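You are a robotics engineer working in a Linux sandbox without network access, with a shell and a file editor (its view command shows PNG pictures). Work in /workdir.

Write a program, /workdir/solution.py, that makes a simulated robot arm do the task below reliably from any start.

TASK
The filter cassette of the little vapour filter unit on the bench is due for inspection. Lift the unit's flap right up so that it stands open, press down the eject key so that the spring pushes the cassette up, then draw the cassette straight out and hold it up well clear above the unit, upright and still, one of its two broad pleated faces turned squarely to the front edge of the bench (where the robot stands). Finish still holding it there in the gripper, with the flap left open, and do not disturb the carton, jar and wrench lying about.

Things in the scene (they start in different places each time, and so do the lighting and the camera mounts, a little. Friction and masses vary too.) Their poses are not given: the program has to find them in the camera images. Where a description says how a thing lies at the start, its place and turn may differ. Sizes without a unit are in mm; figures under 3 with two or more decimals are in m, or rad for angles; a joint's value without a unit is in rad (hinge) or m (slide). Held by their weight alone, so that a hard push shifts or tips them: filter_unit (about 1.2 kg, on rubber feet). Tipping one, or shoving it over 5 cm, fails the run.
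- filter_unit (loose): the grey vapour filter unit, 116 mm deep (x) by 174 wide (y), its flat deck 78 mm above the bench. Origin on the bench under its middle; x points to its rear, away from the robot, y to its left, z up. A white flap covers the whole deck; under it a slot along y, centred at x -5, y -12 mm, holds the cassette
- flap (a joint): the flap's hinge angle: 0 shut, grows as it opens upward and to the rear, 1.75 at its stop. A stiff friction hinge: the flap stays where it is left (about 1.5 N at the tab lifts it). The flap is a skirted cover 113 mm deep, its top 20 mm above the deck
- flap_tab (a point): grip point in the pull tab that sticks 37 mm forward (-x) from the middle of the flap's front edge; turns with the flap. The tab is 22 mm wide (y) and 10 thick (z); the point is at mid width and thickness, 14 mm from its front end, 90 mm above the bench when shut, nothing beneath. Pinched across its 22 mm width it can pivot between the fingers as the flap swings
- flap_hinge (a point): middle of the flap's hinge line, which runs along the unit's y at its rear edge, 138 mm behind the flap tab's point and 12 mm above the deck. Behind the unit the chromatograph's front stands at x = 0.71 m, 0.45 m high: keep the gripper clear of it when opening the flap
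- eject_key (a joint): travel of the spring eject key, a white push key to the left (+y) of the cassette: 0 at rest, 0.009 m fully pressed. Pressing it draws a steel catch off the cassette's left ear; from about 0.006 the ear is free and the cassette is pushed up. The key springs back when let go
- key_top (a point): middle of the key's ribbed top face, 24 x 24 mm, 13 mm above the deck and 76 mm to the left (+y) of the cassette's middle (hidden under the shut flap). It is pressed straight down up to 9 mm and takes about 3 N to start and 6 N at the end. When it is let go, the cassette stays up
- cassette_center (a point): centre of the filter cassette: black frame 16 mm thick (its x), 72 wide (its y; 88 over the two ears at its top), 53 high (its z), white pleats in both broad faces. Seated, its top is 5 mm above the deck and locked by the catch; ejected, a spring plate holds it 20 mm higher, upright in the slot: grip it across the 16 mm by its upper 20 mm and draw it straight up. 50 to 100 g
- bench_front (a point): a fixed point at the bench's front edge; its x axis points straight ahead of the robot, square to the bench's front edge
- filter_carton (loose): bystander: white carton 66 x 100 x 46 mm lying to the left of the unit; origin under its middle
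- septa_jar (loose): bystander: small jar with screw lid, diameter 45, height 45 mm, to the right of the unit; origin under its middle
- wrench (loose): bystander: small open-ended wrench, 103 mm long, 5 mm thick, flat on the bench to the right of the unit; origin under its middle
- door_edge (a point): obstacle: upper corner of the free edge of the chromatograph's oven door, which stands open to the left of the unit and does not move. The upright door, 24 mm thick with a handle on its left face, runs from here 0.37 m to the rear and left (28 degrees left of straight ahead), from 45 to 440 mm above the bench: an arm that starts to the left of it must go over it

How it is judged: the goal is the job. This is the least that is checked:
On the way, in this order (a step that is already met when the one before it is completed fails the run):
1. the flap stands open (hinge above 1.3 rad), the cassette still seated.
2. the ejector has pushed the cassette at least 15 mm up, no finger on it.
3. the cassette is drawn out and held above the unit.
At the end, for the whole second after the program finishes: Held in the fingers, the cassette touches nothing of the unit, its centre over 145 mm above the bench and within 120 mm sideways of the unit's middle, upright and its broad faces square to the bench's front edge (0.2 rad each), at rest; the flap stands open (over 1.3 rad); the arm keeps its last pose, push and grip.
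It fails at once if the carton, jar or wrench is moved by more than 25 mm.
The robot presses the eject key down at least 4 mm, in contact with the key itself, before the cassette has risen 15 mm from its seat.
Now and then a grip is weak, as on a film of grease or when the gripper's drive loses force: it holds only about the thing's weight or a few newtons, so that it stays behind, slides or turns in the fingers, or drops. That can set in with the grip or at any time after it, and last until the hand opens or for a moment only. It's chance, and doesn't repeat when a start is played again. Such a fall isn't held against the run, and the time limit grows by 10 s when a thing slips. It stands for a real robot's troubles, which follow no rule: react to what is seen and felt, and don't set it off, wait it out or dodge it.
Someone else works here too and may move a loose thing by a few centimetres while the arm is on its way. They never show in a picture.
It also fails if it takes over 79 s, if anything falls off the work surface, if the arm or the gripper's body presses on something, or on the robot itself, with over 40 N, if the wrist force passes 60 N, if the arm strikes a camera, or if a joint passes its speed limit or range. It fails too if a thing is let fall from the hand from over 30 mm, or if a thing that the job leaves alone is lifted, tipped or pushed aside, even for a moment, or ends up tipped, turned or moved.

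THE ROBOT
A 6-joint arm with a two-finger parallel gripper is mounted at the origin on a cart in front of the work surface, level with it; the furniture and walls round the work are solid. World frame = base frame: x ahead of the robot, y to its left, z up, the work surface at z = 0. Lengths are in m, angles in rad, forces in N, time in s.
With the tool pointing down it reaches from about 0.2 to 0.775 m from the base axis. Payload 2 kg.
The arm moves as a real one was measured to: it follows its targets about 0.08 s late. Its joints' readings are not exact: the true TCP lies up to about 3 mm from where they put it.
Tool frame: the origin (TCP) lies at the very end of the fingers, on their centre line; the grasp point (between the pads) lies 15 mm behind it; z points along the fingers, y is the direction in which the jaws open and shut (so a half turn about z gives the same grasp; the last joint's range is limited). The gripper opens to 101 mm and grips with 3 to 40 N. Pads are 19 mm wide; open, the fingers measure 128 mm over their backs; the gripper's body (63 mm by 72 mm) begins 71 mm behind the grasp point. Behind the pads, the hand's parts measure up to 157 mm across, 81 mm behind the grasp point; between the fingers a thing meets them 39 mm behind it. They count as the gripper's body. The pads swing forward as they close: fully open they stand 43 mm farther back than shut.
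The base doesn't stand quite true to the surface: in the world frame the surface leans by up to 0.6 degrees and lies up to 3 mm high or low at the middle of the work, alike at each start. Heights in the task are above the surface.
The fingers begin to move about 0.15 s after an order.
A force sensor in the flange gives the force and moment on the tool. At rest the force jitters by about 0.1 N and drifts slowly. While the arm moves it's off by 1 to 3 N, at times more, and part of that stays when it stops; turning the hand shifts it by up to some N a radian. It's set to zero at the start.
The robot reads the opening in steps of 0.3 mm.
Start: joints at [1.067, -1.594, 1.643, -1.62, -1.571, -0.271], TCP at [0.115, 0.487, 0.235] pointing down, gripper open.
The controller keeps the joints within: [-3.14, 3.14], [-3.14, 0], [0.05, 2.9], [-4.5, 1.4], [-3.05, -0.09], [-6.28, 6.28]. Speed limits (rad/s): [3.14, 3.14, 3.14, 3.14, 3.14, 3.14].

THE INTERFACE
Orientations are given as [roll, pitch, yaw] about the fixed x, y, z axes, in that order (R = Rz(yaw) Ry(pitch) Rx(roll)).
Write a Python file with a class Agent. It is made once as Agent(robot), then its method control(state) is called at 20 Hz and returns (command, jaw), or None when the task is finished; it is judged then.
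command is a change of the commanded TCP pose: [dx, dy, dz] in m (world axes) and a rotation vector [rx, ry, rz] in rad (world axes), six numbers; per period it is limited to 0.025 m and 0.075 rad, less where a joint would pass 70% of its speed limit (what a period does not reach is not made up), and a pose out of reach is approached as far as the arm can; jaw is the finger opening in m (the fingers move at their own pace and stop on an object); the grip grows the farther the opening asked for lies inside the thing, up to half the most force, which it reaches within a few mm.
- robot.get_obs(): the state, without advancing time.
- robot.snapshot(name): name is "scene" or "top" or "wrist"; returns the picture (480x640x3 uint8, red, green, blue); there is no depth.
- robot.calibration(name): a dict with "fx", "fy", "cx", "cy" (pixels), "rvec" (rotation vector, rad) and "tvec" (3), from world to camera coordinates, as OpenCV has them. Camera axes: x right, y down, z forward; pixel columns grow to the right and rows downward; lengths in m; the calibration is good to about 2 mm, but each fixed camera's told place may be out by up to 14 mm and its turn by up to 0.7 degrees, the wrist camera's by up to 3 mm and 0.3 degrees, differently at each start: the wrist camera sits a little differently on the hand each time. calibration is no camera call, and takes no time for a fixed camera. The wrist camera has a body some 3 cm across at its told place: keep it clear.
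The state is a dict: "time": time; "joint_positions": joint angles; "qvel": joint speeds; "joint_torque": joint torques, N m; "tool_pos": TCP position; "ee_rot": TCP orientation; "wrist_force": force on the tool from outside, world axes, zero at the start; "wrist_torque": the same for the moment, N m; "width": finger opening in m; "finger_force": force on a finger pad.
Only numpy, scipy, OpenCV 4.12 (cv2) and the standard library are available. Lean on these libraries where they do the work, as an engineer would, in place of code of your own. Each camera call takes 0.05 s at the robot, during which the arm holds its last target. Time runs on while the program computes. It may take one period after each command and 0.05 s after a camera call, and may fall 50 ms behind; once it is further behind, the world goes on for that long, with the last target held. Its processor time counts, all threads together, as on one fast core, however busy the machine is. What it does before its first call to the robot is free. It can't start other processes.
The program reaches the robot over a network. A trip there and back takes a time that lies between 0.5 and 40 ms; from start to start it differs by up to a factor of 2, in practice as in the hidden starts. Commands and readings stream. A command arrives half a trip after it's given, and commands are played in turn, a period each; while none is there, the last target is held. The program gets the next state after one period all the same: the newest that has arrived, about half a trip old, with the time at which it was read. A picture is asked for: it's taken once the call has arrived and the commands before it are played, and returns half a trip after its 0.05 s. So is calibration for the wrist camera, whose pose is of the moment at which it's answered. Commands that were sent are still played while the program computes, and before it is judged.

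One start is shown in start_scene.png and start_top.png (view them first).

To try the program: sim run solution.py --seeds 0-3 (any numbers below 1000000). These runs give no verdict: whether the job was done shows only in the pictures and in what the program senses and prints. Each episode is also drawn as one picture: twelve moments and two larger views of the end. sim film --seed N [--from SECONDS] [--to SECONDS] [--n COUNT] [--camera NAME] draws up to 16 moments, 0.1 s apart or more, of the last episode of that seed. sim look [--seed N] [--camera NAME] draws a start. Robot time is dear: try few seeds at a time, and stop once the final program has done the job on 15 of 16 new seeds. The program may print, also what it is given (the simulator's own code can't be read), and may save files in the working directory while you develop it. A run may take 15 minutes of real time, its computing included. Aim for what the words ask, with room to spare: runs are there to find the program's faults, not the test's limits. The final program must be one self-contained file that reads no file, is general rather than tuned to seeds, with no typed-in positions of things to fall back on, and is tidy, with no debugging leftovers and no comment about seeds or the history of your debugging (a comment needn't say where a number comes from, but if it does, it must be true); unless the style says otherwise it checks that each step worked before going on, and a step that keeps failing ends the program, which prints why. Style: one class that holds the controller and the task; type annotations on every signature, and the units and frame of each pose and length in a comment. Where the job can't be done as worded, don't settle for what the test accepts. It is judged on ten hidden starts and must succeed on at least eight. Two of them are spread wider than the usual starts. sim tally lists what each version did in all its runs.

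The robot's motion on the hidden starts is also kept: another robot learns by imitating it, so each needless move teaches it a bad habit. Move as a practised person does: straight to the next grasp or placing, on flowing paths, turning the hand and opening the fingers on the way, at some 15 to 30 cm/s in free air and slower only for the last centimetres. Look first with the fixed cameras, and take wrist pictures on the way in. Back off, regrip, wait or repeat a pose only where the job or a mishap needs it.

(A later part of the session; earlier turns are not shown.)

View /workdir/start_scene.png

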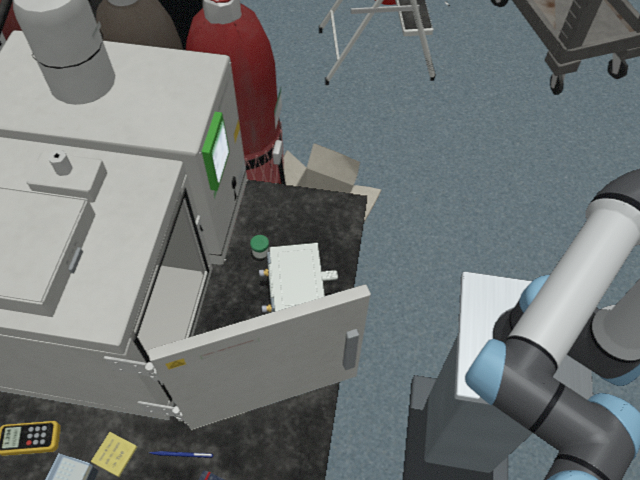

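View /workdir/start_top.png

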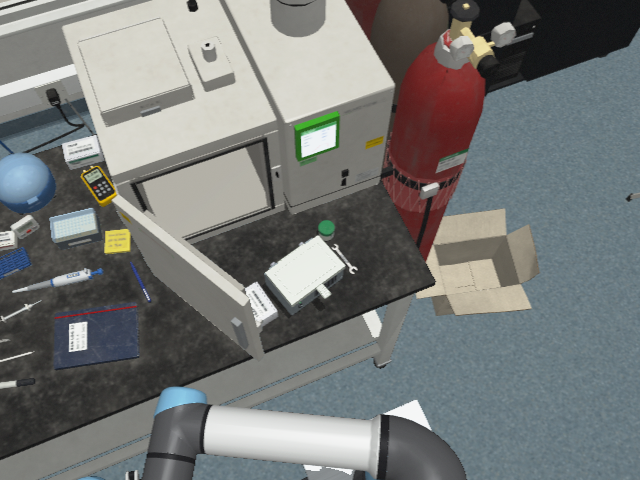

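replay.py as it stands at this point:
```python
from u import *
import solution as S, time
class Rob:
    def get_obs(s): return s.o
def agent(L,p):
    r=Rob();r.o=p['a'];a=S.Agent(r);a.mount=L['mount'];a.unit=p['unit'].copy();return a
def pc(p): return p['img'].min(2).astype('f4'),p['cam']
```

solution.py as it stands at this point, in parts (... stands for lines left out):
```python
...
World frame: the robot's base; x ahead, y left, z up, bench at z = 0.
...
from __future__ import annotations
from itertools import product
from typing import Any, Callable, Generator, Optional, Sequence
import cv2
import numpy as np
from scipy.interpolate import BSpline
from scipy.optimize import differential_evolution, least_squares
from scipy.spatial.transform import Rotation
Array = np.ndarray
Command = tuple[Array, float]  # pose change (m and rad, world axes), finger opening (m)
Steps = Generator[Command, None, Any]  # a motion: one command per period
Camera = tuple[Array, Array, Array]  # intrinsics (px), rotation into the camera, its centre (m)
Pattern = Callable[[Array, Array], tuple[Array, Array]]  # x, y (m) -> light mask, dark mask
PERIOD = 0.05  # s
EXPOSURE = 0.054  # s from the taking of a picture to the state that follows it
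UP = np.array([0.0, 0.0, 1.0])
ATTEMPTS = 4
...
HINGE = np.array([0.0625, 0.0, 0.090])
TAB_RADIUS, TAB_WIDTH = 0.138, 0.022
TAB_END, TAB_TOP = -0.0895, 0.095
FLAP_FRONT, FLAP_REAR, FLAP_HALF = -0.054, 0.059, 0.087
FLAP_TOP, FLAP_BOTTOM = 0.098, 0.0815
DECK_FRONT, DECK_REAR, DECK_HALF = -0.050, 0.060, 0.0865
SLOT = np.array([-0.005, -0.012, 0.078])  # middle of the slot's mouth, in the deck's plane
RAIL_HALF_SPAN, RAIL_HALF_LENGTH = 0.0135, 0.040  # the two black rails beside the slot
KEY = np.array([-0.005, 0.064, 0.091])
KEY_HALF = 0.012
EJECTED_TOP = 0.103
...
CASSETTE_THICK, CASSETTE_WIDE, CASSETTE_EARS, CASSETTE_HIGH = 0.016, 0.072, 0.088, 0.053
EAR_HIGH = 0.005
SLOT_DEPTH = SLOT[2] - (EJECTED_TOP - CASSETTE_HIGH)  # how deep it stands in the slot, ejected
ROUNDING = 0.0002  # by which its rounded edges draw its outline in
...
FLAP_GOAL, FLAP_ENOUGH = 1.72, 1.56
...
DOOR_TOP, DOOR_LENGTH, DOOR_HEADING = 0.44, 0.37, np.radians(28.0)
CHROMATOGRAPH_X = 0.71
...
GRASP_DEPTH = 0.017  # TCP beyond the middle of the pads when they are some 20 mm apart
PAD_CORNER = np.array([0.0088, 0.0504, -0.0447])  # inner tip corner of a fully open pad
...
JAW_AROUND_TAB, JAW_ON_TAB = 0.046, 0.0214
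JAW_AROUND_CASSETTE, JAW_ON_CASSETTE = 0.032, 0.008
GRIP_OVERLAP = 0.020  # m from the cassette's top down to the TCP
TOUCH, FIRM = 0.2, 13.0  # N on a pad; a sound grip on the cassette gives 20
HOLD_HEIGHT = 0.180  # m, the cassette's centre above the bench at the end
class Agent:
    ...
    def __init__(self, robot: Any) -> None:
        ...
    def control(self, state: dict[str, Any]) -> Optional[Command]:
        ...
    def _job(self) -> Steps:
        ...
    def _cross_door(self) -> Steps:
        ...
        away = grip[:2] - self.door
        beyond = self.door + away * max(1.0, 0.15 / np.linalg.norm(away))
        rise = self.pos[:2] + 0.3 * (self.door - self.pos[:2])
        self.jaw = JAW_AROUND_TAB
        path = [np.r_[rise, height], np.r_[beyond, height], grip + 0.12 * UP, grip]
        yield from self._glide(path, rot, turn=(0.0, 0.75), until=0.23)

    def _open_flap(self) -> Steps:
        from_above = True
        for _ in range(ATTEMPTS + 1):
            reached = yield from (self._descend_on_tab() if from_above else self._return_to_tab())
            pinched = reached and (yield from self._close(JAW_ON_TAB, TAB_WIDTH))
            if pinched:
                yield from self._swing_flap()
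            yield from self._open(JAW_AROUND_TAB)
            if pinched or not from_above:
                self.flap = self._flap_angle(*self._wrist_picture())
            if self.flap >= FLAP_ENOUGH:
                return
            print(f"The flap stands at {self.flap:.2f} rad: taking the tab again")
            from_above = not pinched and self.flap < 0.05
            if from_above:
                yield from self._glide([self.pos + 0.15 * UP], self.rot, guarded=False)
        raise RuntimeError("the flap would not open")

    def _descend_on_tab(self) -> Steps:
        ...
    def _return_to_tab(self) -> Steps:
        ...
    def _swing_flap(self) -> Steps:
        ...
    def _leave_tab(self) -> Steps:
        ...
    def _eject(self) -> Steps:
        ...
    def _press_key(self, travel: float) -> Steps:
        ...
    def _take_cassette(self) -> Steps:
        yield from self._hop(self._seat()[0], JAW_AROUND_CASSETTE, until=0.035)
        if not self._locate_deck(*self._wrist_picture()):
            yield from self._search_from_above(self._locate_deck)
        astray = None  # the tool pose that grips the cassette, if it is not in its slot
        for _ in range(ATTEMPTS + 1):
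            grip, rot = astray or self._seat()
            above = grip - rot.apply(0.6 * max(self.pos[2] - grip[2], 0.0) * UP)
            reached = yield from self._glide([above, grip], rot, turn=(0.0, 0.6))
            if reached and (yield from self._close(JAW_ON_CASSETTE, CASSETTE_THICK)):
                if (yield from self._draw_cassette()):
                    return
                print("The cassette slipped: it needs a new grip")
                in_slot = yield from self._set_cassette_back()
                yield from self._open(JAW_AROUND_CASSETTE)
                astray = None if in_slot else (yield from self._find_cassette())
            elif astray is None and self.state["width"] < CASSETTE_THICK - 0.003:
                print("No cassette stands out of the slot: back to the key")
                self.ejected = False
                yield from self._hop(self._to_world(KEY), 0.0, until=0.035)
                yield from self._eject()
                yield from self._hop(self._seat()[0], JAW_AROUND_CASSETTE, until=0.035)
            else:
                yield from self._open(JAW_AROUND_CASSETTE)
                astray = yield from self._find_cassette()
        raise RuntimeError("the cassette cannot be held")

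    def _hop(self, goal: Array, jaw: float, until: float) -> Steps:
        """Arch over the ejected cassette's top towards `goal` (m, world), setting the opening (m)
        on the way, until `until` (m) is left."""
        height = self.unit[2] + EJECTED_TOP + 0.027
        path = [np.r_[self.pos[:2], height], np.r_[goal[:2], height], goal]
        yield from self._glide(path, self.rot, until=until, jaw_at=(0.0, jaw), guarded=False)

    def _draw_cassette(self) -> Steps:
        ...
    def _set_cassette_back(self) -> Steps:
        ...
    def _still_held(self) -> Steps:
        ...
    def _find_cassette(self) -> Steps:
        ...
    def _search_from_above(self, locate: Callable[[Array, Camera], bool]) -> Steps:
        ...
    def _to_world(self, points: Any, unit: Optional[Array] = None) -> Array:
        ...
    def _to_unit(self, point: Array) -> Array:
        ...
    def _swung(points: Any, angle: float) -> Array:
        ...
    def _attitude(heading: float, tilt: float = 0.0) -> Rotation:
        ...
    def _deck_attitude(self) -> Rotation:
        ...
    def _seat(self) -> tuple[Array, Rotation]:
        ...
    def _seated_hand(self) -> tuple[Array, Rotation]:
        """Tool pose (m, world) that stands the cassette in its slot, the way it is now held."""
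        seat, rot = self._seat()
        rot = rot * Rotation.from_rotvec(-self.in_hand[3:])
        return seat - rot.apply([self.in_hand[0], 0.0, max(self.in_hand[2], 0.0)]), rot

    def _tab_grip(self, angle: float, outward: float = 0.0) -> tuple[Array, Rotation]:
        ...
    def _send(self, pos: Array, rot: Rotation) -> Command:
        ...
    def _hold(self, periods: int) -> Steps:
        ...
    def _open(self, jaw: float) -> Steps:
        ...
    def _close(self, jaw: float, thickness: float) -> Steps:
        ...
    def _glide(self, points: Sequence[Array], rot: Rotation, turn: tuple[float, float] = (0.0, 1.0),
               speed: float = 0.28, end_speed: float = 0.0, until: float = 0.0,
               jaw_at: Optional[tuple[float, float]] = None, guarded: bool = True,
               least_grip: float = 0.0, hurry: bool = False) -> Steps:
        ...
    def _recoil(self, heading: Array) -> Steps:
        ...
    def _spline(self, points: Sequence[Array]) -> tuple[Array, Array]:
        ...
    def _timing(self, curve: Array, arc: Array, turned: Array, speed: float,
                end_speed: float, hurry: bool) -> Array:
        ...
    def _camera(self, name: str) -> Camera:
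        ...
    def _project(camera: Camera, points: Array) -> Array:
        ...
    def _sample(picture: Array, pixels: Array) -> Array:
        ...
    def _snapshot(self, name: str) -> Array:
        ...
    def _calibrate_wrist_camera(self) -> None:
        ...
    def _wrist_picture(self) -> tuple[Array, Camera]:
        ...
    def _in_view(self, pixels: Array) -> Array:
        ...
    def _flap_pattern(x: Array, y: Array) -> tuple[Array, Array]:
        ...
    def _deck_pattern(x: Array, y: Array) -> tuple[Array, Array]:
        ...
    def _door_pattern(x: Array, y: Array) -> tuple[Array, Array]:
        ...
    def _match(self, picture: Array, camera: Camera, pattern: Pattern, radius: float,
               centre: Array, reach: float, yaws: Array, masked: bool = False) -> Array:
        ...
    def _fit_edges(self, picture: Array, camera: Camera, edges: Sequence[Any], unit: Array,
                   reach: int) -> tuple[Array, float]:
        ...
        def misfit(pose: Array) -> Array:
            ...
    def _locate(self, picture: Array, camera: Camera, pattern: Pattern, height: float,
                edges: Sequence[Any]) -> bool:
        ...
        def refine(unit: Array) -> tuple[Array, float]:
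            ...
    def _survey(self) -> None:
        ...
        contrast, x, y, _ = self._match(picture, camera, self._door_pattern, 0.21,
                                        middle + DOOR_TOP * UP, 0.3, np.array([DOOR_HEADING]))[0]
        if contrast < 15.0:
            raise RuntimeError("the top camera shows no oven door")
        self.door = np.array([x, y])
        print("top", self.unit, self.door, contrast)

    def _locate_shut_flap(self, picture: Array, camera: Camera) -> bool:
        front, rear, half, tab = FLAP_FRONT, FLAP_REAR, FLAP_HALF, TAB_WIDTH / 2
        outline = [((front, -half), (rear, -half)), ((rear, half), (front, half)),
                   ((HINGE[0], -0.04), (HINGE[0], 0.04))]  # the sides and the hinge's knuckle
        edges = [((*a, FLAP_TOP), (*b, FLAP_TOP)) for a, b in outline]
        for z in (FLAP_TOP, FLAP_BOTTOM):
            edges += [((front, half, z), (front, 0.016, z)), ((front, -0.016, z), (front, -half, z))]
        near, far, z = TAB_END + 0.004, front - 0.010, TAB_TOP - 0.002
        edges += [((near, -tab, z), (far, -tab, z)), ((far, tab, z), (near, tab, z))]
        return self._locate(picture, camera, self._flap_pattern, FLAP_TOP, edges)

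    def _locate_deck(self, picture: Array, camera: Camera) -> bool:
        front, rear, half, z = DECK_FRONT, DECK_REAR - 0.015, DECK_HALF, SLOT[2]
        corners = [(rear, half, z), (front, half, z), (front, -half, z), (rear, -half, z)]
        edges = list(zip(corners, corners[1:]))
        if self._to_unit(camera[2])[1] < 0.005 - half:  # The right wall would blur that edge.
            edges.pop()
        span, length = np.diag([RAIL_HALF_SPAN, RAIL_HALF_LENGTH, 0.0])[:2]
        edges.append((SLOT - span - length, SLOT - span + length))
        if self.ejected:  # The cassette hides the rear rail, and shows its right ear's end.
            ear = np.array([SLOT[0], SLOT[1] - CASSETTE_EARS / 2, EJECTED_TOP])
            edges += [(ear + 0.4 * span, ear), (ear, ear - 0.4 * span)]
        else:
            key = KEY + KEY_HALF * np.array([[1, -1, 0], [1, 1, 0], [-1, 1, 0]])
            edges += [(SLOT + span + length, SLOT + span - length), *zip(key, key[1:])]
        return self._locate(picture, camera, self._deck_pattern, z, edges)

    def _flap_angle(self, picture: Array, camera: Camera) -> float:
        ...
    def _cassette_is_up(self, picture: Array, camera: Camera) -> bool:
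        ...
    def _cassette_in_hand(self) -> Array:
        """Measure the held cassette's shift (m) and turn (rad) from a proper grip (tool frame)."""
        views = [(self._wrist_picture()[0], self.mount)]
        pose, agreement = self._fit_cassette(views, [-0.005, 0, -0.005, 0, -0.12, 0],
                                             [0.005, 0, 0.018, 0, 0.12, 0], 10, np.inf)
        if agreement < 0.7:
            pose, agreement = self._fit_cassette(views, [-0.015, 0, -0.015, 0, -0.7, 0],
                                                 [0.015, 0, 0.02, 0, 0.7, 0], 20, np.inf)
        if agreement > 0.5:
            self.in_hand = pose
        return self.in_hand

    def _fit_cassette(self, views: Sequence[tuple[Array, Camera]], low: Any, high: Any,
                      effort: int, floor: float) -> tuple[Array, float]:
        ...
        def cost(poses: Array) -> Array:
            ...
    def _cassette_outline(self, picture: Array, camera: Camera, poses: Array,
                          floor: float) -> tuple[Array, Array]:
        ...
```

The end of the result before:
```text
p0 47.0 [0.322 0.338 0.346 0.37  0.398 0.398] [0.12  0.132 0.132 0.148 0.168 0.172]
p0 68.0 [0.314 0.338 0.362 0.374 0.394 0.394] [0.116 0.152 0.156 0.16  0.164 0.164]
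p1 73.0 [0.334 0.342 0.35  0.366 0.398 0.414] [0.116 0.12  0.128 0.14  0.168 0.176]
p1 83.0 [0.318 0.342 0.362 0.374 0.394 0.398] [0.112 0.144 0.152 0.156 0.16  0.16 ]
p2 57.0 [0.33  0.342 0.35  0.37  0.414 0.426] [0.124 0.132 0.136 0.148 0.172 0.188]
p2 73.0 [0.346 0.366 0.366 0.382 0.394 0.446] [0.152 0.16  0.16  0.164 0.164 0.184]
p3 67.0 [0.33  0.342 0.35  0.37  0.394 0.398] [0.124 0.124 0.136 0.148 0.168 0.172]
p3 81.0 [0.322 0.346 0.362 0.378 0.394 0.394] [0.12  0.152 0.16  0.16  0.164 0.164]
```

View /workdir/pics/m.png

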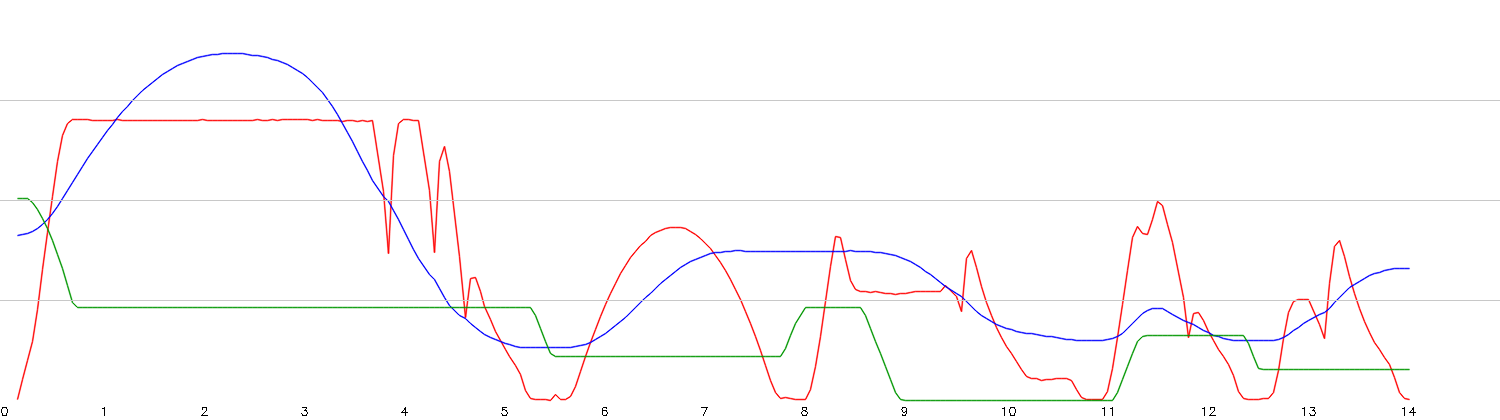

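```bash
cd /workdir; cat > t.py <<'E'
from replay import *
for k in range(2,14):
    L=load(k);p=L['pic'][10 if k==10 else 8];a,b=p['a'],p['b']
    print(k,round(b['time']-a['time'],4),((b['tool_pos']-a['tool_pos'])*1000).round(1),[round(q['b']['time']-q['a']['time'],3) for q in L['pic'][2:8]])
# clearance of hand spheres from the door and the chromatograph along the planned motion
L=load(8);p=L['pic'][0];rng=np.random.default_rng(1)
edge=np.array([.378,.165]);al=np.array([np.cos(S.DOOR_HEADING),np.sin(S.DOOR_HEADING)])
def clear(pos,rot,w):
    sp=[((0,s*(w/2+.007),-.01),.012) for s in(-1,1)]+[((0,s*(w/2+.014),-.06),.02) for s in(-1,1)]+[((0,0,-z),.045) for z in(.12,.17,.22)]+[((0,0,-z),.055) for z in(.28,.35)]+[(L['mount'][2],.02)]
    P=pos+rot.apply([s[0] for s in sp]);r=np.array([s[1] for s in sp]);o=P[:,:2]-edge
    d=np.maximum(np.linalg.norm(o-np.outer(np.clip(o@al,.0,.37),al),axis=1)-.012,0)
    return (np.hypot(d,np.maximum(P[:,2]-.44,0))-r).min(),(np.hypot(np.maximum(.71-P[:,0],0),np.maximum(P[:,2]-.45,0))-r).min()
import itertools,io,contextlib
for x,y,yaw,de in itertools.product((.47,.61),(.06,.02,-.21),(-.45,.45),(0,)):
    a=agent(L,p);a.unit=np.array([x,y,0,yaw]);a.door=edge+de*al;a.state=dict(a.state,finger_force=5.);C=[];rate=0
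    a._locate_shut_flap=lambda *z:True;a._wrist_picture=lambda:(0,0)
    with contextlib.redirect_stdout(io.StringIO()):
      for g in (a._cross_door,a._descend_on_tab,a._swing_flap,a._leave_tab):
        c=[]
        for cmd,j in g(): c.append(clear(a.pos,a.rot,j));rate=max(rate,np.linalg.norm(cmd[3:]))
        C.append(np.min(c,0))
    C=np.array(C)*1000;print(x,y,yaw,'door',C[:,0].round(),'gc',C[:,1].round(),'rate',round(rate,3))
E
python3 t.py
```

```text
2 0.0667 [ 1.7 -7.  -5.7] [0.067, 0.058, 0.058, 0.067, 0.058, 0.058]
3 0.0583 [-1.9 -6.4 -5.1] [0.067, 0.058, 0.058, 0.067, 0.067, 0.058]
4 0.0584 [-0.9 -4.7 -5.8] [0.058, 0.067, 0.058, 0.058, 0.058, 0.067]
5 0.0667 [ 0.1 -7.2 -5.9] [0.067, 0.067, 0.067, 0.067, 0.067, 0.067]
6 0.0584 [-0.6 -4.8 -5.8] [0.067, 0.067, 0.067, 0.067, 0.058, 0.058]
7 0.0583 [-2.  -6.4 -5.2] [0.058, 0.067, 0.058, 0.058, 0.067, 0.067]
8 0.0583 [-1.1 -4.9 -5.9] [0.058, 0.058, 0.058, 0.058, 0.058, 0.058]
9 0.0667 [ 1.  -7.1 -5.9] [0.058, 0.067, 0.067, 0.058, 0.058, 0.058]
10 0.0666 [ 1.  -7.2 -5.9] [0.067, 0.058, 0.058, 0.058, 0.058, 0.058]
11 0.0583 [-1.4 -4.9 -5.8] [0.058, 0.058, 0.058, 0.058, 0.058, 0.058]
12 0.0667 [-2.4 -6.9 -5.8] [0.067, 0.067, 0.067, 0.067, 0.067, 0.067]
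13 0.0583 [-1.4 -4.9 -5.8] [0.058, 0.058, 0.058, 0.058, 0.058, 0.058]
0.47 0.06 -0.45 door [42.  1.  1. 29.] gc [215. 179. 137. 138.] rate 0.068
0.47 0.06 0.45 door [44. 76. 66.  9.] gc [279. 279. 137. 138.] rate 0.068
0.47 0.02 -0.45 door [43. 41. 41. 64.] gc [221. 179. 137. 138.] rate 0.068
0.47 0.02 0.45 door [ 54. 116. 102.  44.] gc [280. 280. 137. 138.] rate 0.068
0.47 -0.21 -0.45 door [ 73. 248. 248. 271.] gc [280. 280. 137. 138.] rate 0.068
0.47 -0.21 0.45 door [ 84. 346. 309. 262.] gc [280. 280. 137. 138.] rate 0.068
0.61 0.06 -0.45 door [41. 42. 42. 88.] gc [109.  82.  -2.  -1.] rate 0.068
0.61 0.06 0.45 door [ 49. 128. 128.  73.] gc [141. 141.  -2.  -1.] rate 0.068
0.61 0.02 -0.45 door [ 41.  40.  40. 124.] gc [139. 139.  -2.  -1.] rate 0.068
0.61 0.02 0.45 door [ 50. 164. 164. 108.] gc [141. 141.  -2.  -1.] rate 0.068
0.61 -0.21 -0.45 door [ 53. 233. 233. 327.] gc [141. 141.  -2.  -1.] rate 0.068
0.61 -0.21 0.45 door [ 55. 372. 370. 312.] gc [141. 141.  -2.  -1.] rate 0.068
```

```bash
cd /workdir; python3 - <<'E'
import re
s=open('solution.py').read()
def rep(a,b):
    global s
    assert s.count(a)==1,(s.count(a),a);s=s.replace(a,b)
s=re.sub(r'^ +print\("(give|key|mount|look|top|flap|ear|cassette)",.*\n','',s,flags=re.M)
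rep('''        yield from self._hop(self._seat()[0], JAW_AROUND_CASSETTE, until=0.035)
        if not self._locate_deck(*self._wrist_picture()):
            yield from self._search_from_above(self._locate_deck)
''','''        """From the key, grip the cassette and hold it up; after a slip, grip it anew."""
        yield from self._hop(self._seat()[0], JAW_AROUND_CASSETTE)
        earlier = self.unit
        if not self._locate_deck(*self._wrist_picture()):
            yield from self._search_from_above(self._locate_deck)
        if np.linalg.norm(self.unit[:3] - earlier[:3]) < 0.005:  # Not moved: use both looks.
            self.unit = (self.unit + earlier) / 2
''')
s=s.replace(", until=0.035)",")")
rep('''    def _hop(self, goal: Array, jaw: float, until: float) -> Steps:
        """Arch over the ejected cassette's top towards `goal` (m, world), setting the opening (m)
        on the way, until `until` (m) is left."""''','''    def _hop(self, goal: Array, jaw: float) -> Steps:
        """Arch over the ejected cassette until just above `goal` (m, world), setting the opening
        (m) on the way."""''')
rep("until=until, jaw_at=(0.0, jaw), guarded=False)","speed=0.18, until=0.032, jaw_at=(0.0, jaw),\n                               guarded=False)")
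rep('''        if agreement < 0.7:
            pose, agreement = self._fit_cassette(views, [-0.015, 0, -0.015, 0, -0.7, 0],
                                                 [0.015, 0, 0.02, 0, 0.7, 0], 20, np.inf)
        if agreement > 0.5:
            self.in_hand = pose
''','''        if agreement < 0.7:
            wide = np.array([0.015, 0.002, 0.02, 0.06, 0.7, 0.0])
            other, rating = self._fit_cassette(views, -wide, wide, 20, np.inf)
            if rating > agreement + 0.1:
                pose, agreement = other, rating
        if agreement > 0.55:
            self.in_hand = pose
''')
rep("rot = rot * Rotation.from_rotvec(-self.in_hand[3:])","rot = rot * Rotation.from_euler(\"y\", -self.in_hand[4])")
rep('''    def _open_flap(self) -> Steps:
''','''    def _open_flap(self) -> Steps:
        """Pinch the tab and swing the flap up, again from where it stays, until it is seen open."""
''')
rep('''    def _locate_shut_flap(self, picture: Array, camera: Camera) -> bool:
''','''    def _locate_shut_flap(self, picture: Array, camera: Camera) -> bool:
        """Locate the unit by the edges (m, unit frame) of the shut flap and its tab."""
''')
rep('''    def _locate_deck(self, picture: Array, camera: Camera) -> bool:
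''','''    def _locate_deck(self, picture: Array, camera: Camera) -> bool:
        """Locate the unit by the edges (m, unit frame) of its bare deck, the rails and the key."""
''')
open('solution.py','w').write(s)
E
cat solution.py; awk 'length>100{print FILENAME": "FNR}' solution.py
```

```text
"""Open the vapour filter unit's flap, eject its cassette and hold the cassette up.

Lengths are in m, angles in rad, forces in N, times in s, picture coordinates in pixels.
World frame: the robot's base; x ahead, y left, z up, bench at z = 0.
Unit frame: on the bench under the filter unit's middle; x to its rear, y to its left, z up.
Tool frame: at the fingers' end (TCP); z along the fingers, y across the jaws, x to the camera.
"""
from __future__ import annotations

from itertools import product
from typing import Any, Callable, Generator, Optional, Sequence

import cv2
import numpy as np
from scipy.interpolate import BSpline
from scipy.optimize import differential_evolution, least_squares
from scipy.spatial.transform import Rotation

Array = np.ndarray
Command = tuple[Array, float]  # pose change (m and rad, world axes), finger opening (m)
Steps = Generator[Command, None, Any]  # a motion: one command per period
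Camera = tuple[Array, Array, Array]  # intrinsics (px), rotation into the camera, its centre (m)
Pattern = Callable[[Array, Array], tuple[Array, Array]]  # x, y (m) -> light mask, dark mask

PERIOD = 0.05  # s
EXPOSURE = 0.054  # s from the taking of a picture to the state that follows it
UP = np.array([0.0, 0.0, 1.0])
ATTEMPTS = 4

# The filter unit (m, unit frame, flap shut).
HINGE = np.array([0.0625, 0.0, 0.090])
TAB_RADIUS, TAB_WIDTH = 0.138, 0.022
TAB_END, TAB_TOP = -0.0895, 0.095
FLAP_FRONT, FLAP_REAR, FLAP_HALF = -0.054, 0.059, 0.087
FLAP_TOP, FLAP_BOTTOM = 0.098, 0.0815
DECK_FRONT, DECK_REAR, DECK_HALF = -0.050, 0.060, 0.0865
SLOT = np.array([-0.005, -0.012, 0.078])  # middle of the slot's mouth, in the deck's plane
RAIL_HALF_SPAN, RAIL_HALF_LENGTH = 0.0135, 0.040  # the two black rails beside the slot
KEY = np.array([-0.005, 0.064, 0.091])
KEY_HALF = 0.012
EJECTED_TOP = 0.103
# The cassette (m).
CASSETTE_THICK, CASSETTE_WIDE, CASSETTE_EARS, CASSETTE_HIGH = 0.016, 0.072, 0.088, 0.053
EAR_HIGH = 0.005
SLOT_DEPTH = SLOT[2] - (EJECTED_TOP - CASSETTE_HIGH)  # how deep it stands in the slot, ejected
ROUNDING = 0.0002  # by which its rounded edges draw its outline in
# Flap angles (rad): where the hand takes the tab, and the least that leaves room for the hand.
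FLAP_GOAL, FLAP_ENOUGH = 1.72, 1.56
# Obstacles (m and rad, world frame).
DOOR_TOP, DOOR_LENGTH, DOOR_HEADING = 0.44, 0.37, np.radians(28.0)
CHROMATOGRAPH_X = 0.71

# The hand (m, tool frame).
GRASP_DEPTH = 0.017  # TCP beyond the middle of the pads when they are some 20 mm apart
PAD_CORNER = np.array([0.0088, 0.0504, -0.0447])  # inner tip corner of a fully open pad
# Finger openings (m). The tab is pinched lightly: a firm pinch resists its pivoting so much
# that the unit tips over backwards.
JAW_AROUND_TAB, JAW_ON_TAB = 0.046, 0.0214
JAW_AROUND_CASSETTE, JAW_ON_CASSETTE = 0.032, 0.008
GRIP_OVERLAP = 0.020  # m from the cassette's top down to the TCP
TOUCH, FIRM = 0.2, 13.0  # N on a pad; a sound grip on the cassette gives 20
HOLD_HEIGHT = 0.180  # m, the cassette's centre above the bench at the end


class Agent:
    """Controller and task. The task is a generator that yields one command per period."""

    def __init__(self, robot: Any) -> None:
        cv2.setNumThreads(1)
        self.robot = robot
        self.state: dict[str, Any] = robot.get_obs()
        self.pos = np.array(self.state["tool_pos"])  # commanded TCP (m, world)
        self.rot = Rotation.from_euler("xyz", self.state["ee_rot"])  # commanded, tool to world
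        self.vel = np.zeros(3)  # commanded TCP velocity (m/s, world)
        self.jaw = float(self.state["width"])  # commanded opening (m)
        self.mount: Camera  # wrist camera in the tool frame
        self.unit = np.zeros(4)  # the unit's x, y, z (m) and yaw (rad), world frame
        self.door = np.zeros(2)  # x, y of the door's free edge (m, world)
        self.flap = 0.0  # hinge angle (rad)
        self.ejected = False
        self.in_hand = np.zeros(6)  # the held cassette's shift (m) and turn (rad), tool frame
        self.tare = np.zeros(3)  # wrist force (N, world) just before the last grip
        self.steps = self._job()

    def control(self, state: dict[str, Any]) -> Optional[Command]:
        self.state = state
        try:
            return next(self.steps, None)
        except RuntimeError as reason:
            print(f"Gave up at {state['time']:.1f} s: {reason}")
            return None

    # ---------------------------------------------------------------- the task

    def _job(self) -> Steps:
        self._survey()
        self._calibrate_wrist_camera()
        yield from self._cross_door()
        yield from self._open_flap()
        yield from self._leave_tab()
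        yield from self._eject()
        yield from self._take_cassette()
        print(f"Done at {self.state['time']:.1f} s")

    def _cross_door(self) -> Steps:
        """Arch over the oven door, turning the hand, until it is coming down on the tab."""
        grip, rot = self._tab_grip(0.0)
        height = DOOR_TOP + 0.055
        away = grip[:2] - self.door
        beyond = self.door + away * max(1.0, 0.15 / np.linalg.norm(away))
        rise = self.pos[:2] + 0.3 * (self.door - self.pos[:2])
        self.jaw = JAW_AROUND_TAB
        path = [np.r_[rise, height], np.r_[beyond, height], grip + 0.12 * UP, grip]
        yield from self._glide(path, rot, turn=(0.0, 0.75), until=0.23)

    def _open_flap(self) -> Steps:
        """Pinch the tab and swing the flap up, again from where it stays, until it is seen open."""
        from_above = True
        for _ in range(ATTEMPTS + 1):
            reached = yield from (self._descend_on_tab() if from_above else self._return_to_tab())
            pinched = reached and (yield from self._close(JAW_ON_TAB, TAB_WIDTH))
            if pinched:
                yield from self._swing_flap()
            yield from self._open(JAW_AROUND_TAB)
            if pinched or not from_above:
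                self.flap = self._flap_angle(*self._wrist_picture())
            if self.flap >= FLAP_ENOUGH:
                return
            print(f"The flap stands at {self.flap:.2f} rad: taking the tab again")
            from_above = not pinched and self.flap < 0.05
            if from_above:
                yield from self._glide([self.pos + 0.15 * UP], self.rot, guarded=False)
        raise RuntimeError("the flap would not open")

    def _descend_on_tab(self) -> Steps:
        """Come down on the shut flap's tab, correcting the aim from pictures on the way."""
        for until in (0.11, 0.045, 0.0):
            if not self._locate_shut_flap(*self._wrist_picture()):
                yield from self._search_from_above(self._locate_shut_flap)
            grip, rot = self._tab_grip(0.0)
            above = grip + 0.6 * (self.pos[2] - grip[2]) * UP
            if not (yield from self._glide([above, grip], rot, turn=(0.0, 0.5), until=until)):
                return False
        return True

    def _return_to_tab(self) -> Steps:
        """Follow the tab's circle, a little outside it, back to where the flap was left."""
        offset = self._to_unit(self.pos - self.rot.apply(GRASP_DEPTH * UP)) - HINGE
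        angles = np.linspace(np.arctan2(offset[2], -offset[0]), self.flap, 4)[1:-1]
        grip, rot = self._tab_grip(self.flap)
        path = [self._tab_grip(angle, 0.005)[0] for angle in angles] + [grip]
        return (yield from self._glide(path, rot, speed=0.15))

    def _swing_flap(self) -> Steps:
        """Carry the tab round the hinge, yielding along the flap and along the hinge line."""
        start = self.flap
        give = np.zeros(2)  # m, outward along the flap and along the unit's y
        count = int(14 + 16 * (FLAP_GOAL - start))
        for share in np.linspace(0.0, 1.0, count + 1)[1:]:
            if self.state["finger_force"] < TOUCH:
                print("The tab slipped out of the fingers")
                return
            angle = start + (FLAP_GOAL - start) * share**2 * (3.0 - 2.0 * share)
            axes = self._to_world([[-np.cos(angle), 0, np.sin(angle)], [0, 1, 0]]) - self.unit[:3]
            # A pull of 1 N along the flap keeps the unit from being rocked onto its rear feet.
            force = axes @ (self.state["wrist_force"] - self.tare) + [1.0, 0.0]
            give = np.clip(give + 2e-5 * force, -0.004, 0.004)
            grip, rot = self._tab_grip(angle)
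            yield self._send(grip + give @ axes, rot)

    def _leave_tab(self) -> Steps:
        """Back off the tab, shut the jaws and turn them across the slot, heading for the key."""
        key = self._to_world(KEY)
        back = self._to_world([0.0, 0.005, self.pos[2] - self.unit[2] + 0.004])
        yield from self._glide([back, key + 0.10 * UP, key], self._deck_attitude(),
                               turn=(0.10, 0.78), until=0.06, jaw_at=(0.25, 0.0))

    def _eject(self) -> Steps:
        """From above the key, press it until the cassette is up."""
        pressed = 0
        for _ in range(ATTEMPTS):
            if not self._locate_deck(*self._wrist_picture()):
                yield from self._search_from_above(self._locate_deck)
            key = self._to_world(KEY)
            above = key + 0.5 * (self.pos[2] - key[2]) * UP
            if (yield from self._glide([above, key + 0.003 * UP], self._deck_attitude(),
                                       turn=(0.0, 0.5), end_speed=0.025)):
                pressed += yield from self._press_key(0.0077 + 0.001 * pressed)
                # Glare on the cassette can fool the camera: after two presses the grip decides.
                self.ejected = self._cassette_is_up(*self._wrist_picture()) or pressed > 1
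                if self.ejected:
                    return
            print("The cassette has not come up: pressing again")
            yield from self._glide([self.pos + 0.04 * UP], self.rot, guarded=False)
        raise RuntimeError("the key does not eject the cassette")

    def _press_key(self, travel: float) -> Steps:
        """Feel for the key, then push it down by `travel` (m), just short of its stop.
        True if the key was felt."""
        tare = self.state["wrist_force"][2]
        top = self._to_world(KEY)[2]  # m, world
        touched = False
        while self.pos[2] > top - travel + 1e-6:
            push = self.state["wrist_force"][2] - tare
            if push > 10.0:
                break
            if push > 1.8 and not touched:
                touched, top = True, self.state["tool_pos"][2] + 0.0004
            step = np.clip(self.pos[2] - (top - travel), 0.0, 0.0011)
            yield self._send(self.pos - step * UP, self.rot)
        yield from self._hold(5)
        return touched

    def _take_cassette(self) -> Steps:
        """From the key, grip the cassette and hold it up; after a slip, grip it anew."""
        yield from self._hop(self._seat()[0], JAW_AROUND_CASSETTE)
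        earlier = self.unit
        if not self._locate_deck(*self._wrist_picture()):
            yield from self._search_from_above(self._locate_deck)
        if np.linalg.norm(self.unit[:3] - earlier[:3]) < 0.005:  # Not moved: use both looks.
            self.unit = (self.unit + earlier) / 2
        astray = None  # the tool pose that grips the cassette, if it is not in its slot
        for _ in range(ATTEMPTS + 1):
            grip, rot = astray or self._seat()
            above = grip - rot.apply(0.6 * max(self.pos[2] - grip[2], 0.0) * UP)
            reached = yield from self._glide([above, grip], rot, turn=(0.0, 0.6))
            if reached and (yield from self._close(JAW_ON_CASSETTE, CASSETTE_THICK)):
                if (yield from self._draw_cassette()):
                    return
                print("The cassette slipped: it needs a new grip")
                in_slot = yield from self._set_cassette_back()
                yield from self._open(JAW_AROUND_CASSETTE)
                astray = None if in_slot else (yield from self._find_cassette())
            elif astray is None and self.state["width"] < CASSETTE_THICK - 0.003:
                print("No cassette stands out of the slot: back to the key")
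                self.ejected = False
                yield from self._hop(self._to_world(KEY), 0.0)
                yield from self._eject()
                yield from self._hop(self._seat()[0], JAW_AROUND_CASSETTE)
            else:
                yield from self._open(JAW_AROUND_CASSETTE)
                astray = yield from self._find_cassette()
        raise RuntimeError("the cassette cannot be held")

    def _hop(self, goal: Array, jaw: float) -> Steps:
        """Arch over the ejected cassette until just above `goal` (m, world), setting the opening
        (m) on the way."""
        height = self.unit[2] + EJECTED_TOP + 0.027
        path = [np.r_[self.pos[:2], height], np.r_[goal[:2], height], goal]
        yield from self._glide(path, self.rot, speed=0.18, until=0.032, jaw_at=(0.0, jaw),
                               guarded=False)

    def _draw_cassette(self) -> Steps:
        """Draw it straight out, then square it to the bench. True if it then sits firmly."""
        self.in_hand = np.zeros(6)
        below_tcp = CASSETTE_HIGH / 2 - GRIP_OVERLAP  # m, down to the cassette's centre
        hold = np.r_[self.pos[:2], self.unit[2] + HOLD_HEIGHT + below_tcp]
        left = hold[2] - self.pos[2] - (SLOT_DEPTH + 0.008)  # m to go once it is out of the slot
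        if not (yield from self._glide([hold], self.rot, speed=0.10, until=left, least_grip=FIRM)):
            return False
        first = self._cassette_in_hand()
        if first[2] > 0.003 or abs(first[4]) > 0.1:
            return False
        if not (yield from self._glide([hold], self._attitude(np.pi / 2), turn=(0.1, 1.0),
                                       speed=0.18, least_grip=FIRM)):
            return False
        yield from self._hold(3)
        last = self._cassette_in_hand()
        return (last[2] - first[2] < 0.003 and abs(last[4]) < 0.1
                and self.state["finger_force"] > FIRM)

    def _set_cassette_back(self) -> Steps:
        """Hurry a slipping cassette back into its slot. True if it got there in the fingers."""
        # Down to here (m, world) the fingers cannot hit a cassette that has dropped on the deck.
        safe = self.unit[2] + SLOT[2] + CASSETTE_HIGH + 0.012
        self.vel = np.zeros(3)
        for _ in range(ATTEMPTS):
            if not (yield from self._still_held()):
                return False
            seat, rot = self._seated_hand()
            if self.pos[2] > safe + 0.002:
                if not (yield from self._glide([np.r_[seat[:2], safe]], rot, end_speed=0.12,
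                                               hurry=True, least_grip=TOUCH)):
                    continue
            if self.state["finger_force"] > FIRM:  # Held firmly again, it will not align itself.
                self._cassette_in_hand()
                seat, rot = self._seated_hand()
            above = np.r_[seat[:2], seat[2] + 0.9 * (self.pos[2] - seat[2])]
            if (yield from self._glide([above, seat], rot, turn=(0.0, 0.3), speed=0.12,
< truncated lines 290-602 >
... & (rim > -0.009)
        dark = (slot < 0) | (rim > 0) & (rim < 0.009)
        return light & (x < DECK_REAR - 0.015), dark & (x < DECK_REAR - 0.015)

    @staticmethod
    def _door_pattern(x: Array, y: Array) -> tuple[Array, Array]:
        """The door's light top face near its free edge (m; x along the door from that edge)."""
        top = (x > 0) & (x < 0.2) & (np.abs(y) < 0.012)
        return top, (x > -0.03) & (x < 0.2) & (np.abs(y) < 0.028) & ~top

    def _match(self, picture: Array, camera: Camera, pattern: Pattern, radius: float,
               centre: Array, reach: float, yaws: Array, masked: bool = False) -> Array:
        """Seek a level pattern of that `radius` (m) up to `reach` (m) from `centre` (m, world).

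        One row per yaw, the best first: contrast, x, y (m), yaw (rad), in the world frame.
        With `masked`, what the hand covers in a wrist picture counts as a middling grey.
        """
        cell = 0.003 if masked else 0.004  # m
        inner, outer = int(radius / cell), int((radius + reach) / cell)
        x, y = np.meshgrid(*[np.arange(-outer, outer + 1) * cell] * 2)
        pixels = self._project(camera, centre + np.dstack([x, y, 0 * x]))
        plan = self._sample(picture, pixels)
        if masked:
            plan[~self._in_view(pixels)] = np.mean(np.percentile(plan, [25, 90]))
        x, y = np.meshgrid(*[np.arange(-inner, inner + 1) * cell] * 2)
        rows = []
        for yaw in yaws:
            c, s = np.cos(yaw), np.sin(yaw)
            light, dark = pattern(c * x + s * y, c * y - s * x)
            template = (light / light.sum() - dark / dark.sum()).astype(np.float32)
            _, contrast, _, at = cv2.minMaxLoc(cv2.matchTemplate(plan, template, cv2.TM_CCORR))
            rows.append([contrast, *(centre[:2] + (np.array(at) - outer + inner) * cell), yaw])
        return np.array(sorted(rows, reverse=True))

    def _fit_edges(self, picture: Array, camera: Camera, edges: Sequence[Any], unit: Array,
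                   reach: int) -> tuple[Array, float]:
        """Refine a pose of the unit on edges (m, unit frame; light on their left, seen from above)
        sought within `reach` pixels. Also gives the share of the edges in view that agree."""
        points, ahead = [], []
        for start, end in np.array(edges):
            count = max(4, int(np.linalg.norm(end - start) / 0.004))
            points.append(start + np.outer((np.arange(count) + 0.5) / count, end - start))
            ahead.append(points[-1] + 0.01 * (end - start))
        points = np.vstack(points)
        pixels = self._project(camera, self._to_world(points, unit))
        tangent = self._project(camera, self._to_world(np.vstack(ahead), unit)) - pixels
        normal = tangent[:, ::-1] * [-1, 1] / np.linalg.norm(tangent, axis=1, keepdims=True)
        offsets = np.arange(-reach - 1, reach + 1.1, 0.5)
        profile = self._sample(picture, pixels[:, None] + offsets[:, None] * normal[:, None])
        drop = np.maximum(profile[:, :-4] - profile[:, 4:], 0.0)
        peak = np.abs(np.arange(drop.shape[1]) - drop.argmax(axis=1)[:, None]) <= 3
        found = np.average(np.tile(offsets[2:-2], (len(drop), 1)), 1, peak * drop**2 + 1e-9)
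        visible = self._in_view(pixels)
        used = visible & (drop.max(axis=1) > 8.0)
        if used.sum() < 30:
            return unit, 0.0

        def misfit(pose: Array) -> Array:
            moved = self._project(camera, self._to_world(points[used], pose)) - pixels[used]
            error = np.sum(moved * normal[used], axis=1) - found[used]
            # Weak ties hold what the edges leave open; the height is well known beforehand.
            return np.r_[error, (pose - unit) / [0.005, 0.005, np.inf, 0.1],
                         np.full(8, (pose[2] - self.unit[2]) / 0.002)]

        fit = least_squares(misfit, unit, loss="soft_l1", f_scale=0.5, xtol=1e-5, ftol=1e-3,
                            x_scale=[1e-3, 1e-3, 1e-3, 1e-2])
        return fit.x, np.sum(np.abs(fit.fun[:used.sum()]) < 1.3) / visible.sum()

    def _locate(self, picture: Array, camera: Camera, pattern: Pattern, height: float,
                edges: Sequence[Any]) -> bool:
        """Update the unit's pose from a wrist picture: near the last one if the edges agree with
        that, else wherever the pattern (lying `height` m above the bench) has been moved to."""

        def refine(unit: Array) -> tuple[Array, float]:
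            for reach in (8, 3):
                unit, agreement = self._fit_edges(picture, camera, edges, unit, reach)
            return unit, agreement

        unit, agreement = refine(self.unit)
        if agreement < 0.85:
            matches = self._match(picture, camera, pattern, 0.125, self.unit[:3] + height * UP,
                                  0.07, self.unit[3] + 0.06 * np.arange(-5, 6), masked=True)
            # From close by, the flap's front skirt is easily taken for its top: try further back.
            for (x, y, yaw), back in product([*matches[:3, 1:], unit[[0, 1, 3]]], (0.0, 0.01)):
                guess = [x + back * np.cos(yaw), y + back * np.sin(yaw), self.unit[2], yaw]
                other, rating = refine(np.array(guess))
                if rating > agreement:
                    unit, agreement = other, rating
                if agreement > 0.85:
                    break
        moved = np.linalg.norm(unit[:2] - self.unit[:2]) > 0.004
        if agreement < (0.78 if moved else 0.68):
            return False
        self.unit = unit
        return True

    def _survey(self) -> None:
        """Find the unit and the door in the top camera's picture of the bench."""
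        picture, camera = self._snapshot("top"), self._camera("top")
        middle = np.array([CHROMATOGRAPH_X - 0.3, 0.0, 0.0])  # m, world: where the search centres
        contrast, x, y, yaw = self._match(picture, camera, self._flap_pattern, 0.125,
                                          middle + FLAP_TOP * UP, 0.3, 0.08 * np.arange(-9, 10))[0]
        if contrast < 35.0:
            raise RuntimeError("the top camera shows no filter unit")
        self.unit = np.array([x, y, 0.0, yaw])
        contrast, x, y, _ = self._match(picture, camera, self._door_pattern, 0.21,
                                        middle + DOOR_TOP * UP, 0.3, np.array([DOOR_HEADING]))[0]
        if contrast < 15.0:
            raise RuntimeError("the top camera shows no oven door")
        self.door = np.array([x, y])

    def _locate_shut_flap(self, picture: Array, camera: Camera) -> bool:
        """Locate the unit by the edges (m, unit frame) of the shut flap and its tab."""
        front, rear, half, tab = FLAP_FRONT, FLAP_REAR, FLAP_HALF, TAB_WIDTH / 2
        outline = [((front, -half), (rear, -half)), ((rear, half), (front, half)),
                   ((HINGE[0], -0.04), (HINGE[0], 0.04))]  # the sides and the hinge's knuckle
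        edges = [((*a, FLAP_TOP), (*b, FLAP_TOP)) for a, b in outline]
        for z in (FLAP_TOP, FLAP_BOTTOM):
            edges += [((front, half, z), (front, 0.016, z)), ((front, -0.016, z), (front, -half, z))]
        near, far, z = TAB_END + 0.004, front - 0.010, TAB_TOP - 0.002
        edges += [((near, -tab, z), (far, -tab, z)), ((far, tab, z), (near, tab, z))]
        return self._locate(picture, camera, self._flap_pattern, FLAP_TOP, edges)

    def _locate_deck(self, picture: Array, camera: Camera) -> bool:
        """Locate the unit by the edges (m, unit frame) of its bare deck, the rails and the key."""
        front, rear, half, z = DECK_FRONT, DECK_REAR - 0.015, DECK_HALF, SLOT[2]
        corners = [(rear, half, z), (front, half, z), (front, -half, z), (rear, -half, z)]
        edges = list(zip(corners, corners[1:]))
        if self._to_unit(camera[2])[1] < 0.005 - half:  # The right wall would blur that edge.
            edges.pop()
        span, length = np.diag([RAIL_HALF_SPAN, RAIL_HALF_LENGTH, 0.0])[:2]
        edges.append((SLOT - span - length, SLOT - span + length))
        if self.ejected:  # The cassette hides the rear rail, and shows its right ear's end.
            ear = np.array([SLOT[0], SLOT[1] - CASSETTE_EARS / 2, EJECTED_TOP])
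            edges += [(ear + 0.4 * span, ear), (ear, ear - 0.4 * span)]
        else:
            key = KEY + KEY_HALF * np.array([[1, -1, 0], [1, 1, 0], [-1, 1, 0]])
            edges += [(SLOT + span + length, SLOT + span - length), *zip(key, key[1:])]
        return self._locate(picture, camera, self._deck_pattern, z, edges)

    def _flap_angle(self, picture: Array, camera: Camera) -> float:
        """The hinge angle (rad) at which the flap's outline stands out best in a wrist picture."""
        box = [(x, y, z) for x in (FLAP_FRONT, FLAP_REAR) for y in (-FLAP_HALF, FLAP_HALF)
               for z in (FLAP_BOTTOM, FLAP_TOP)]
        angles = np.arange(0.0, 1.77, 0.02)
        scores = []
        for angle in angles:
            corners = self._project(camera, self._to_world(self._swung(box, angle)))
            hull = cv2.convexHull(corners.astype(np.float32))[:, 0]
            sides = np.roll(hull, -1, axis=0) - hull
            lengths = np.linalg.norm(sides, axis=1, keepdims=True)
            inward = (sides[:, ::-1] * [-1, 1] / lengths)[:, None]
            pixels = hull[:, None] + np.linspace(0.03, 0.97, 20)[:, None] * sides[:, None]
            step = (self._sample(picture, pixels + 4 * inward)
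                    - self._sample(picture, pixels - 4 * inward))
            weights = self._in_view(pixels) * np.sqrt(lengths)
            scores.append(np.sum(np.clip(step, -10, 40) * weights) / (weights.sum() + 100.0))
        smooth = np.convolve(np.pad(scores, 1, mode="edge"), [0.25, 0.5, 0.25], "valid")
        return float(angles[np.argmax(smooth)])

    def _cassette_is_up(self, picture: Array, camera: Camera) -> bool:
        """Seen from the key, the ejected cassette's black left ear hides the steel catch."""
        ear = np.array([[SLOT[0] + x, SLOT[1] + CASSETTE_EARS / 2 - y, EJECTED_TOP]
                        for x in (-0.003, 0.0, 0.003) for y in (0.003, 0.004, 0.005)])
        patches = np.array([ear, ear - [0.0, 0.025, 0.0], ear - [0.025, 0.0, 0.025]])
        ear, black, deck = np.median(
            self._sample(picture, self._project(camera, self._to_world(patches))), axis=1)
        return bool(ear < 0.6 * black + 0.4 * deck)

    def _cassette_in_hand(self) -> Array:
        """Measure the held cassette's shift (m) and turn (rad) from a proper grip (tool frame)."""
        views = [(self._wrist_picture()[0], self.mount)]
        pose, agreement = self._fit_cassette(views, [-0.005, 0, -0.005, 0, -0.12, 0],
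                                             [0.005, 0, 0.018, 0, 0.12, 0], 10, np.inf)
        if agreement < 0.7:
            wide = np.array([0.015, 0.002, 0.02, 0.06, 0.7, 0.0])
            other, rating = self._fit_cassette(views, -wide, wide, 20, np.inf)
            if rating > agreement + 0.1:
                pose, agreement = other, rating
        if agreement > 0.55:
            self.in_hand = pose
        return self.in_hand

    def _fit_cassette(self, views: Sequence[tuple[Array, Camera]], low: Any, high: Any,
                      effort: int, floor: float) -> tuple[Array, float]:
        """Fit the cassette's pose to wrist pictures; also gives the share of outline that agrees.

        All is in the frame of a tool that grips the cassette where it is expected: the cameras;
        the pose and its bounds, a shift (m) and a rotation vector (rad); and `floor`, the z (m)
        beyond which the cassette is hidden in the slot.
        """

        def cost(poses: Array) -> Array:
            agreeing, in_view = np.sum([self._cassette_outline(*view, poses.T, floor)
                                        for view in views], axis=0)
            return -agreeing / (in_view + 15.0)

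        fit = differential_evolution(cost, list(zip(low, high)), popsize=effort, maxiter=2 * effort,
                                     x0=np.zeros(6), seed=0, tol=0.0, polish=False,
                                     recombination=0.9, updating="deferred", vectorized=True)
        return fit.x, -float(fit.fun)

    def _cassette_outline(self, picture: Array, camera: Camera, poses: Array,
                          floor: float) -> tuple[Array, Array]:
        """For each pose (a row, as in `_fit_cassette`): the length of the cassette's outline that
        is dark inside and light outside, and the length that is in view (px)."""
        # Two boxes, the bar with the ears and the body. Each of their 24 edges is told by its box
        # and by the faces that it joins: -1 or 1 on their axes, 0 on the axis it runs along.
        halves = np.array([[CASSETTE_EARS, CASSETTE_THICK, EAR_HIGH],
                           [CASSETTE_WIDE, CASSETTE_THICK, CASSETTE_HIGH - EAR_HIGH]]) / 2
        centres = np.outer(halves[:, 2] + [0.0, EAR_HIGH] - GRIP_OVERLAP, UP)
        box = np.repeat([0, 1], 12)
        faces = np.array([face for face in product((-1, 0, 1), repeat=3) if face.count(0) == 1] * 2)
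        along = np.linspace(-0.9, 0.9, 10)[:, None] * (faces == 0)[:, None]
        points = centres[box, None] + (halves[box, None] - ROUNDING) * (faces[:, None] + along)

        # An edge is on the outline if just one of its faces is seen and the other box is neither
        # before nor behind it.
        shifts, turns = poses[:, :3], Rotation.from_rotvec(poses[:, 3:]).as_matrix()
        eyes = np.einsum("pi,pij->pj", camera[2] - shifts, turns)
        facing = (eyes[:, None] - centres[box]) * faces > halves[box]
        pose, edge = np.nonzero(facing.sum(axis=2) == 1)
        eye, other = eyes[pose, None], 1 - box[edge, None]
        near, far = ((centres[other] + side * (halves[other] + ROUNDING) - eye)
                     / (points[edge] - eye) for side in (-1, 1))
        covered = np.minimum(near, far).max(axis=2) < np.maximum(near, far).min(axis=2)

        placed = np.concatenate([points[edge], centres[box[edge], None]], axis=1)
        placed = placed @ turns[pose].transpose(0, 2, 1) + shifts[pose, None]
        pixels, middle = np.split(self._project(camera, placed), [-1], axis=1)
        normal = (pixels[:, -1:] - pixels[:, :1])[..., ::-1] * [1, -1]
        length = np.linalg.norm(normal, axis=2, keepdims=True) + 1e-6
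        outward = normal / length * np.sign(np.sum(normal * (pixels - middle), 2, keepdims=True))
        seen = self._in_view(pixels) & ~covered & (placed[:, :-1, 2] < floor)
        step = np.mean([np.tanh((self._sample(picture, pixels + reach * outward)
                                 - self._sample(picture, pixels - reach * outward)) / 40.0)
                        for reach in (0.7, 2.0, 6.0)], axis=0)
        return (np.bincount(pose, length.ravel() * np.mean(seen * step, axis=1), len(poses)),
                np.bincount(pose, length.ravel() * np.mean(seen, axis=1), len(poses)))
solution.py: 720
```

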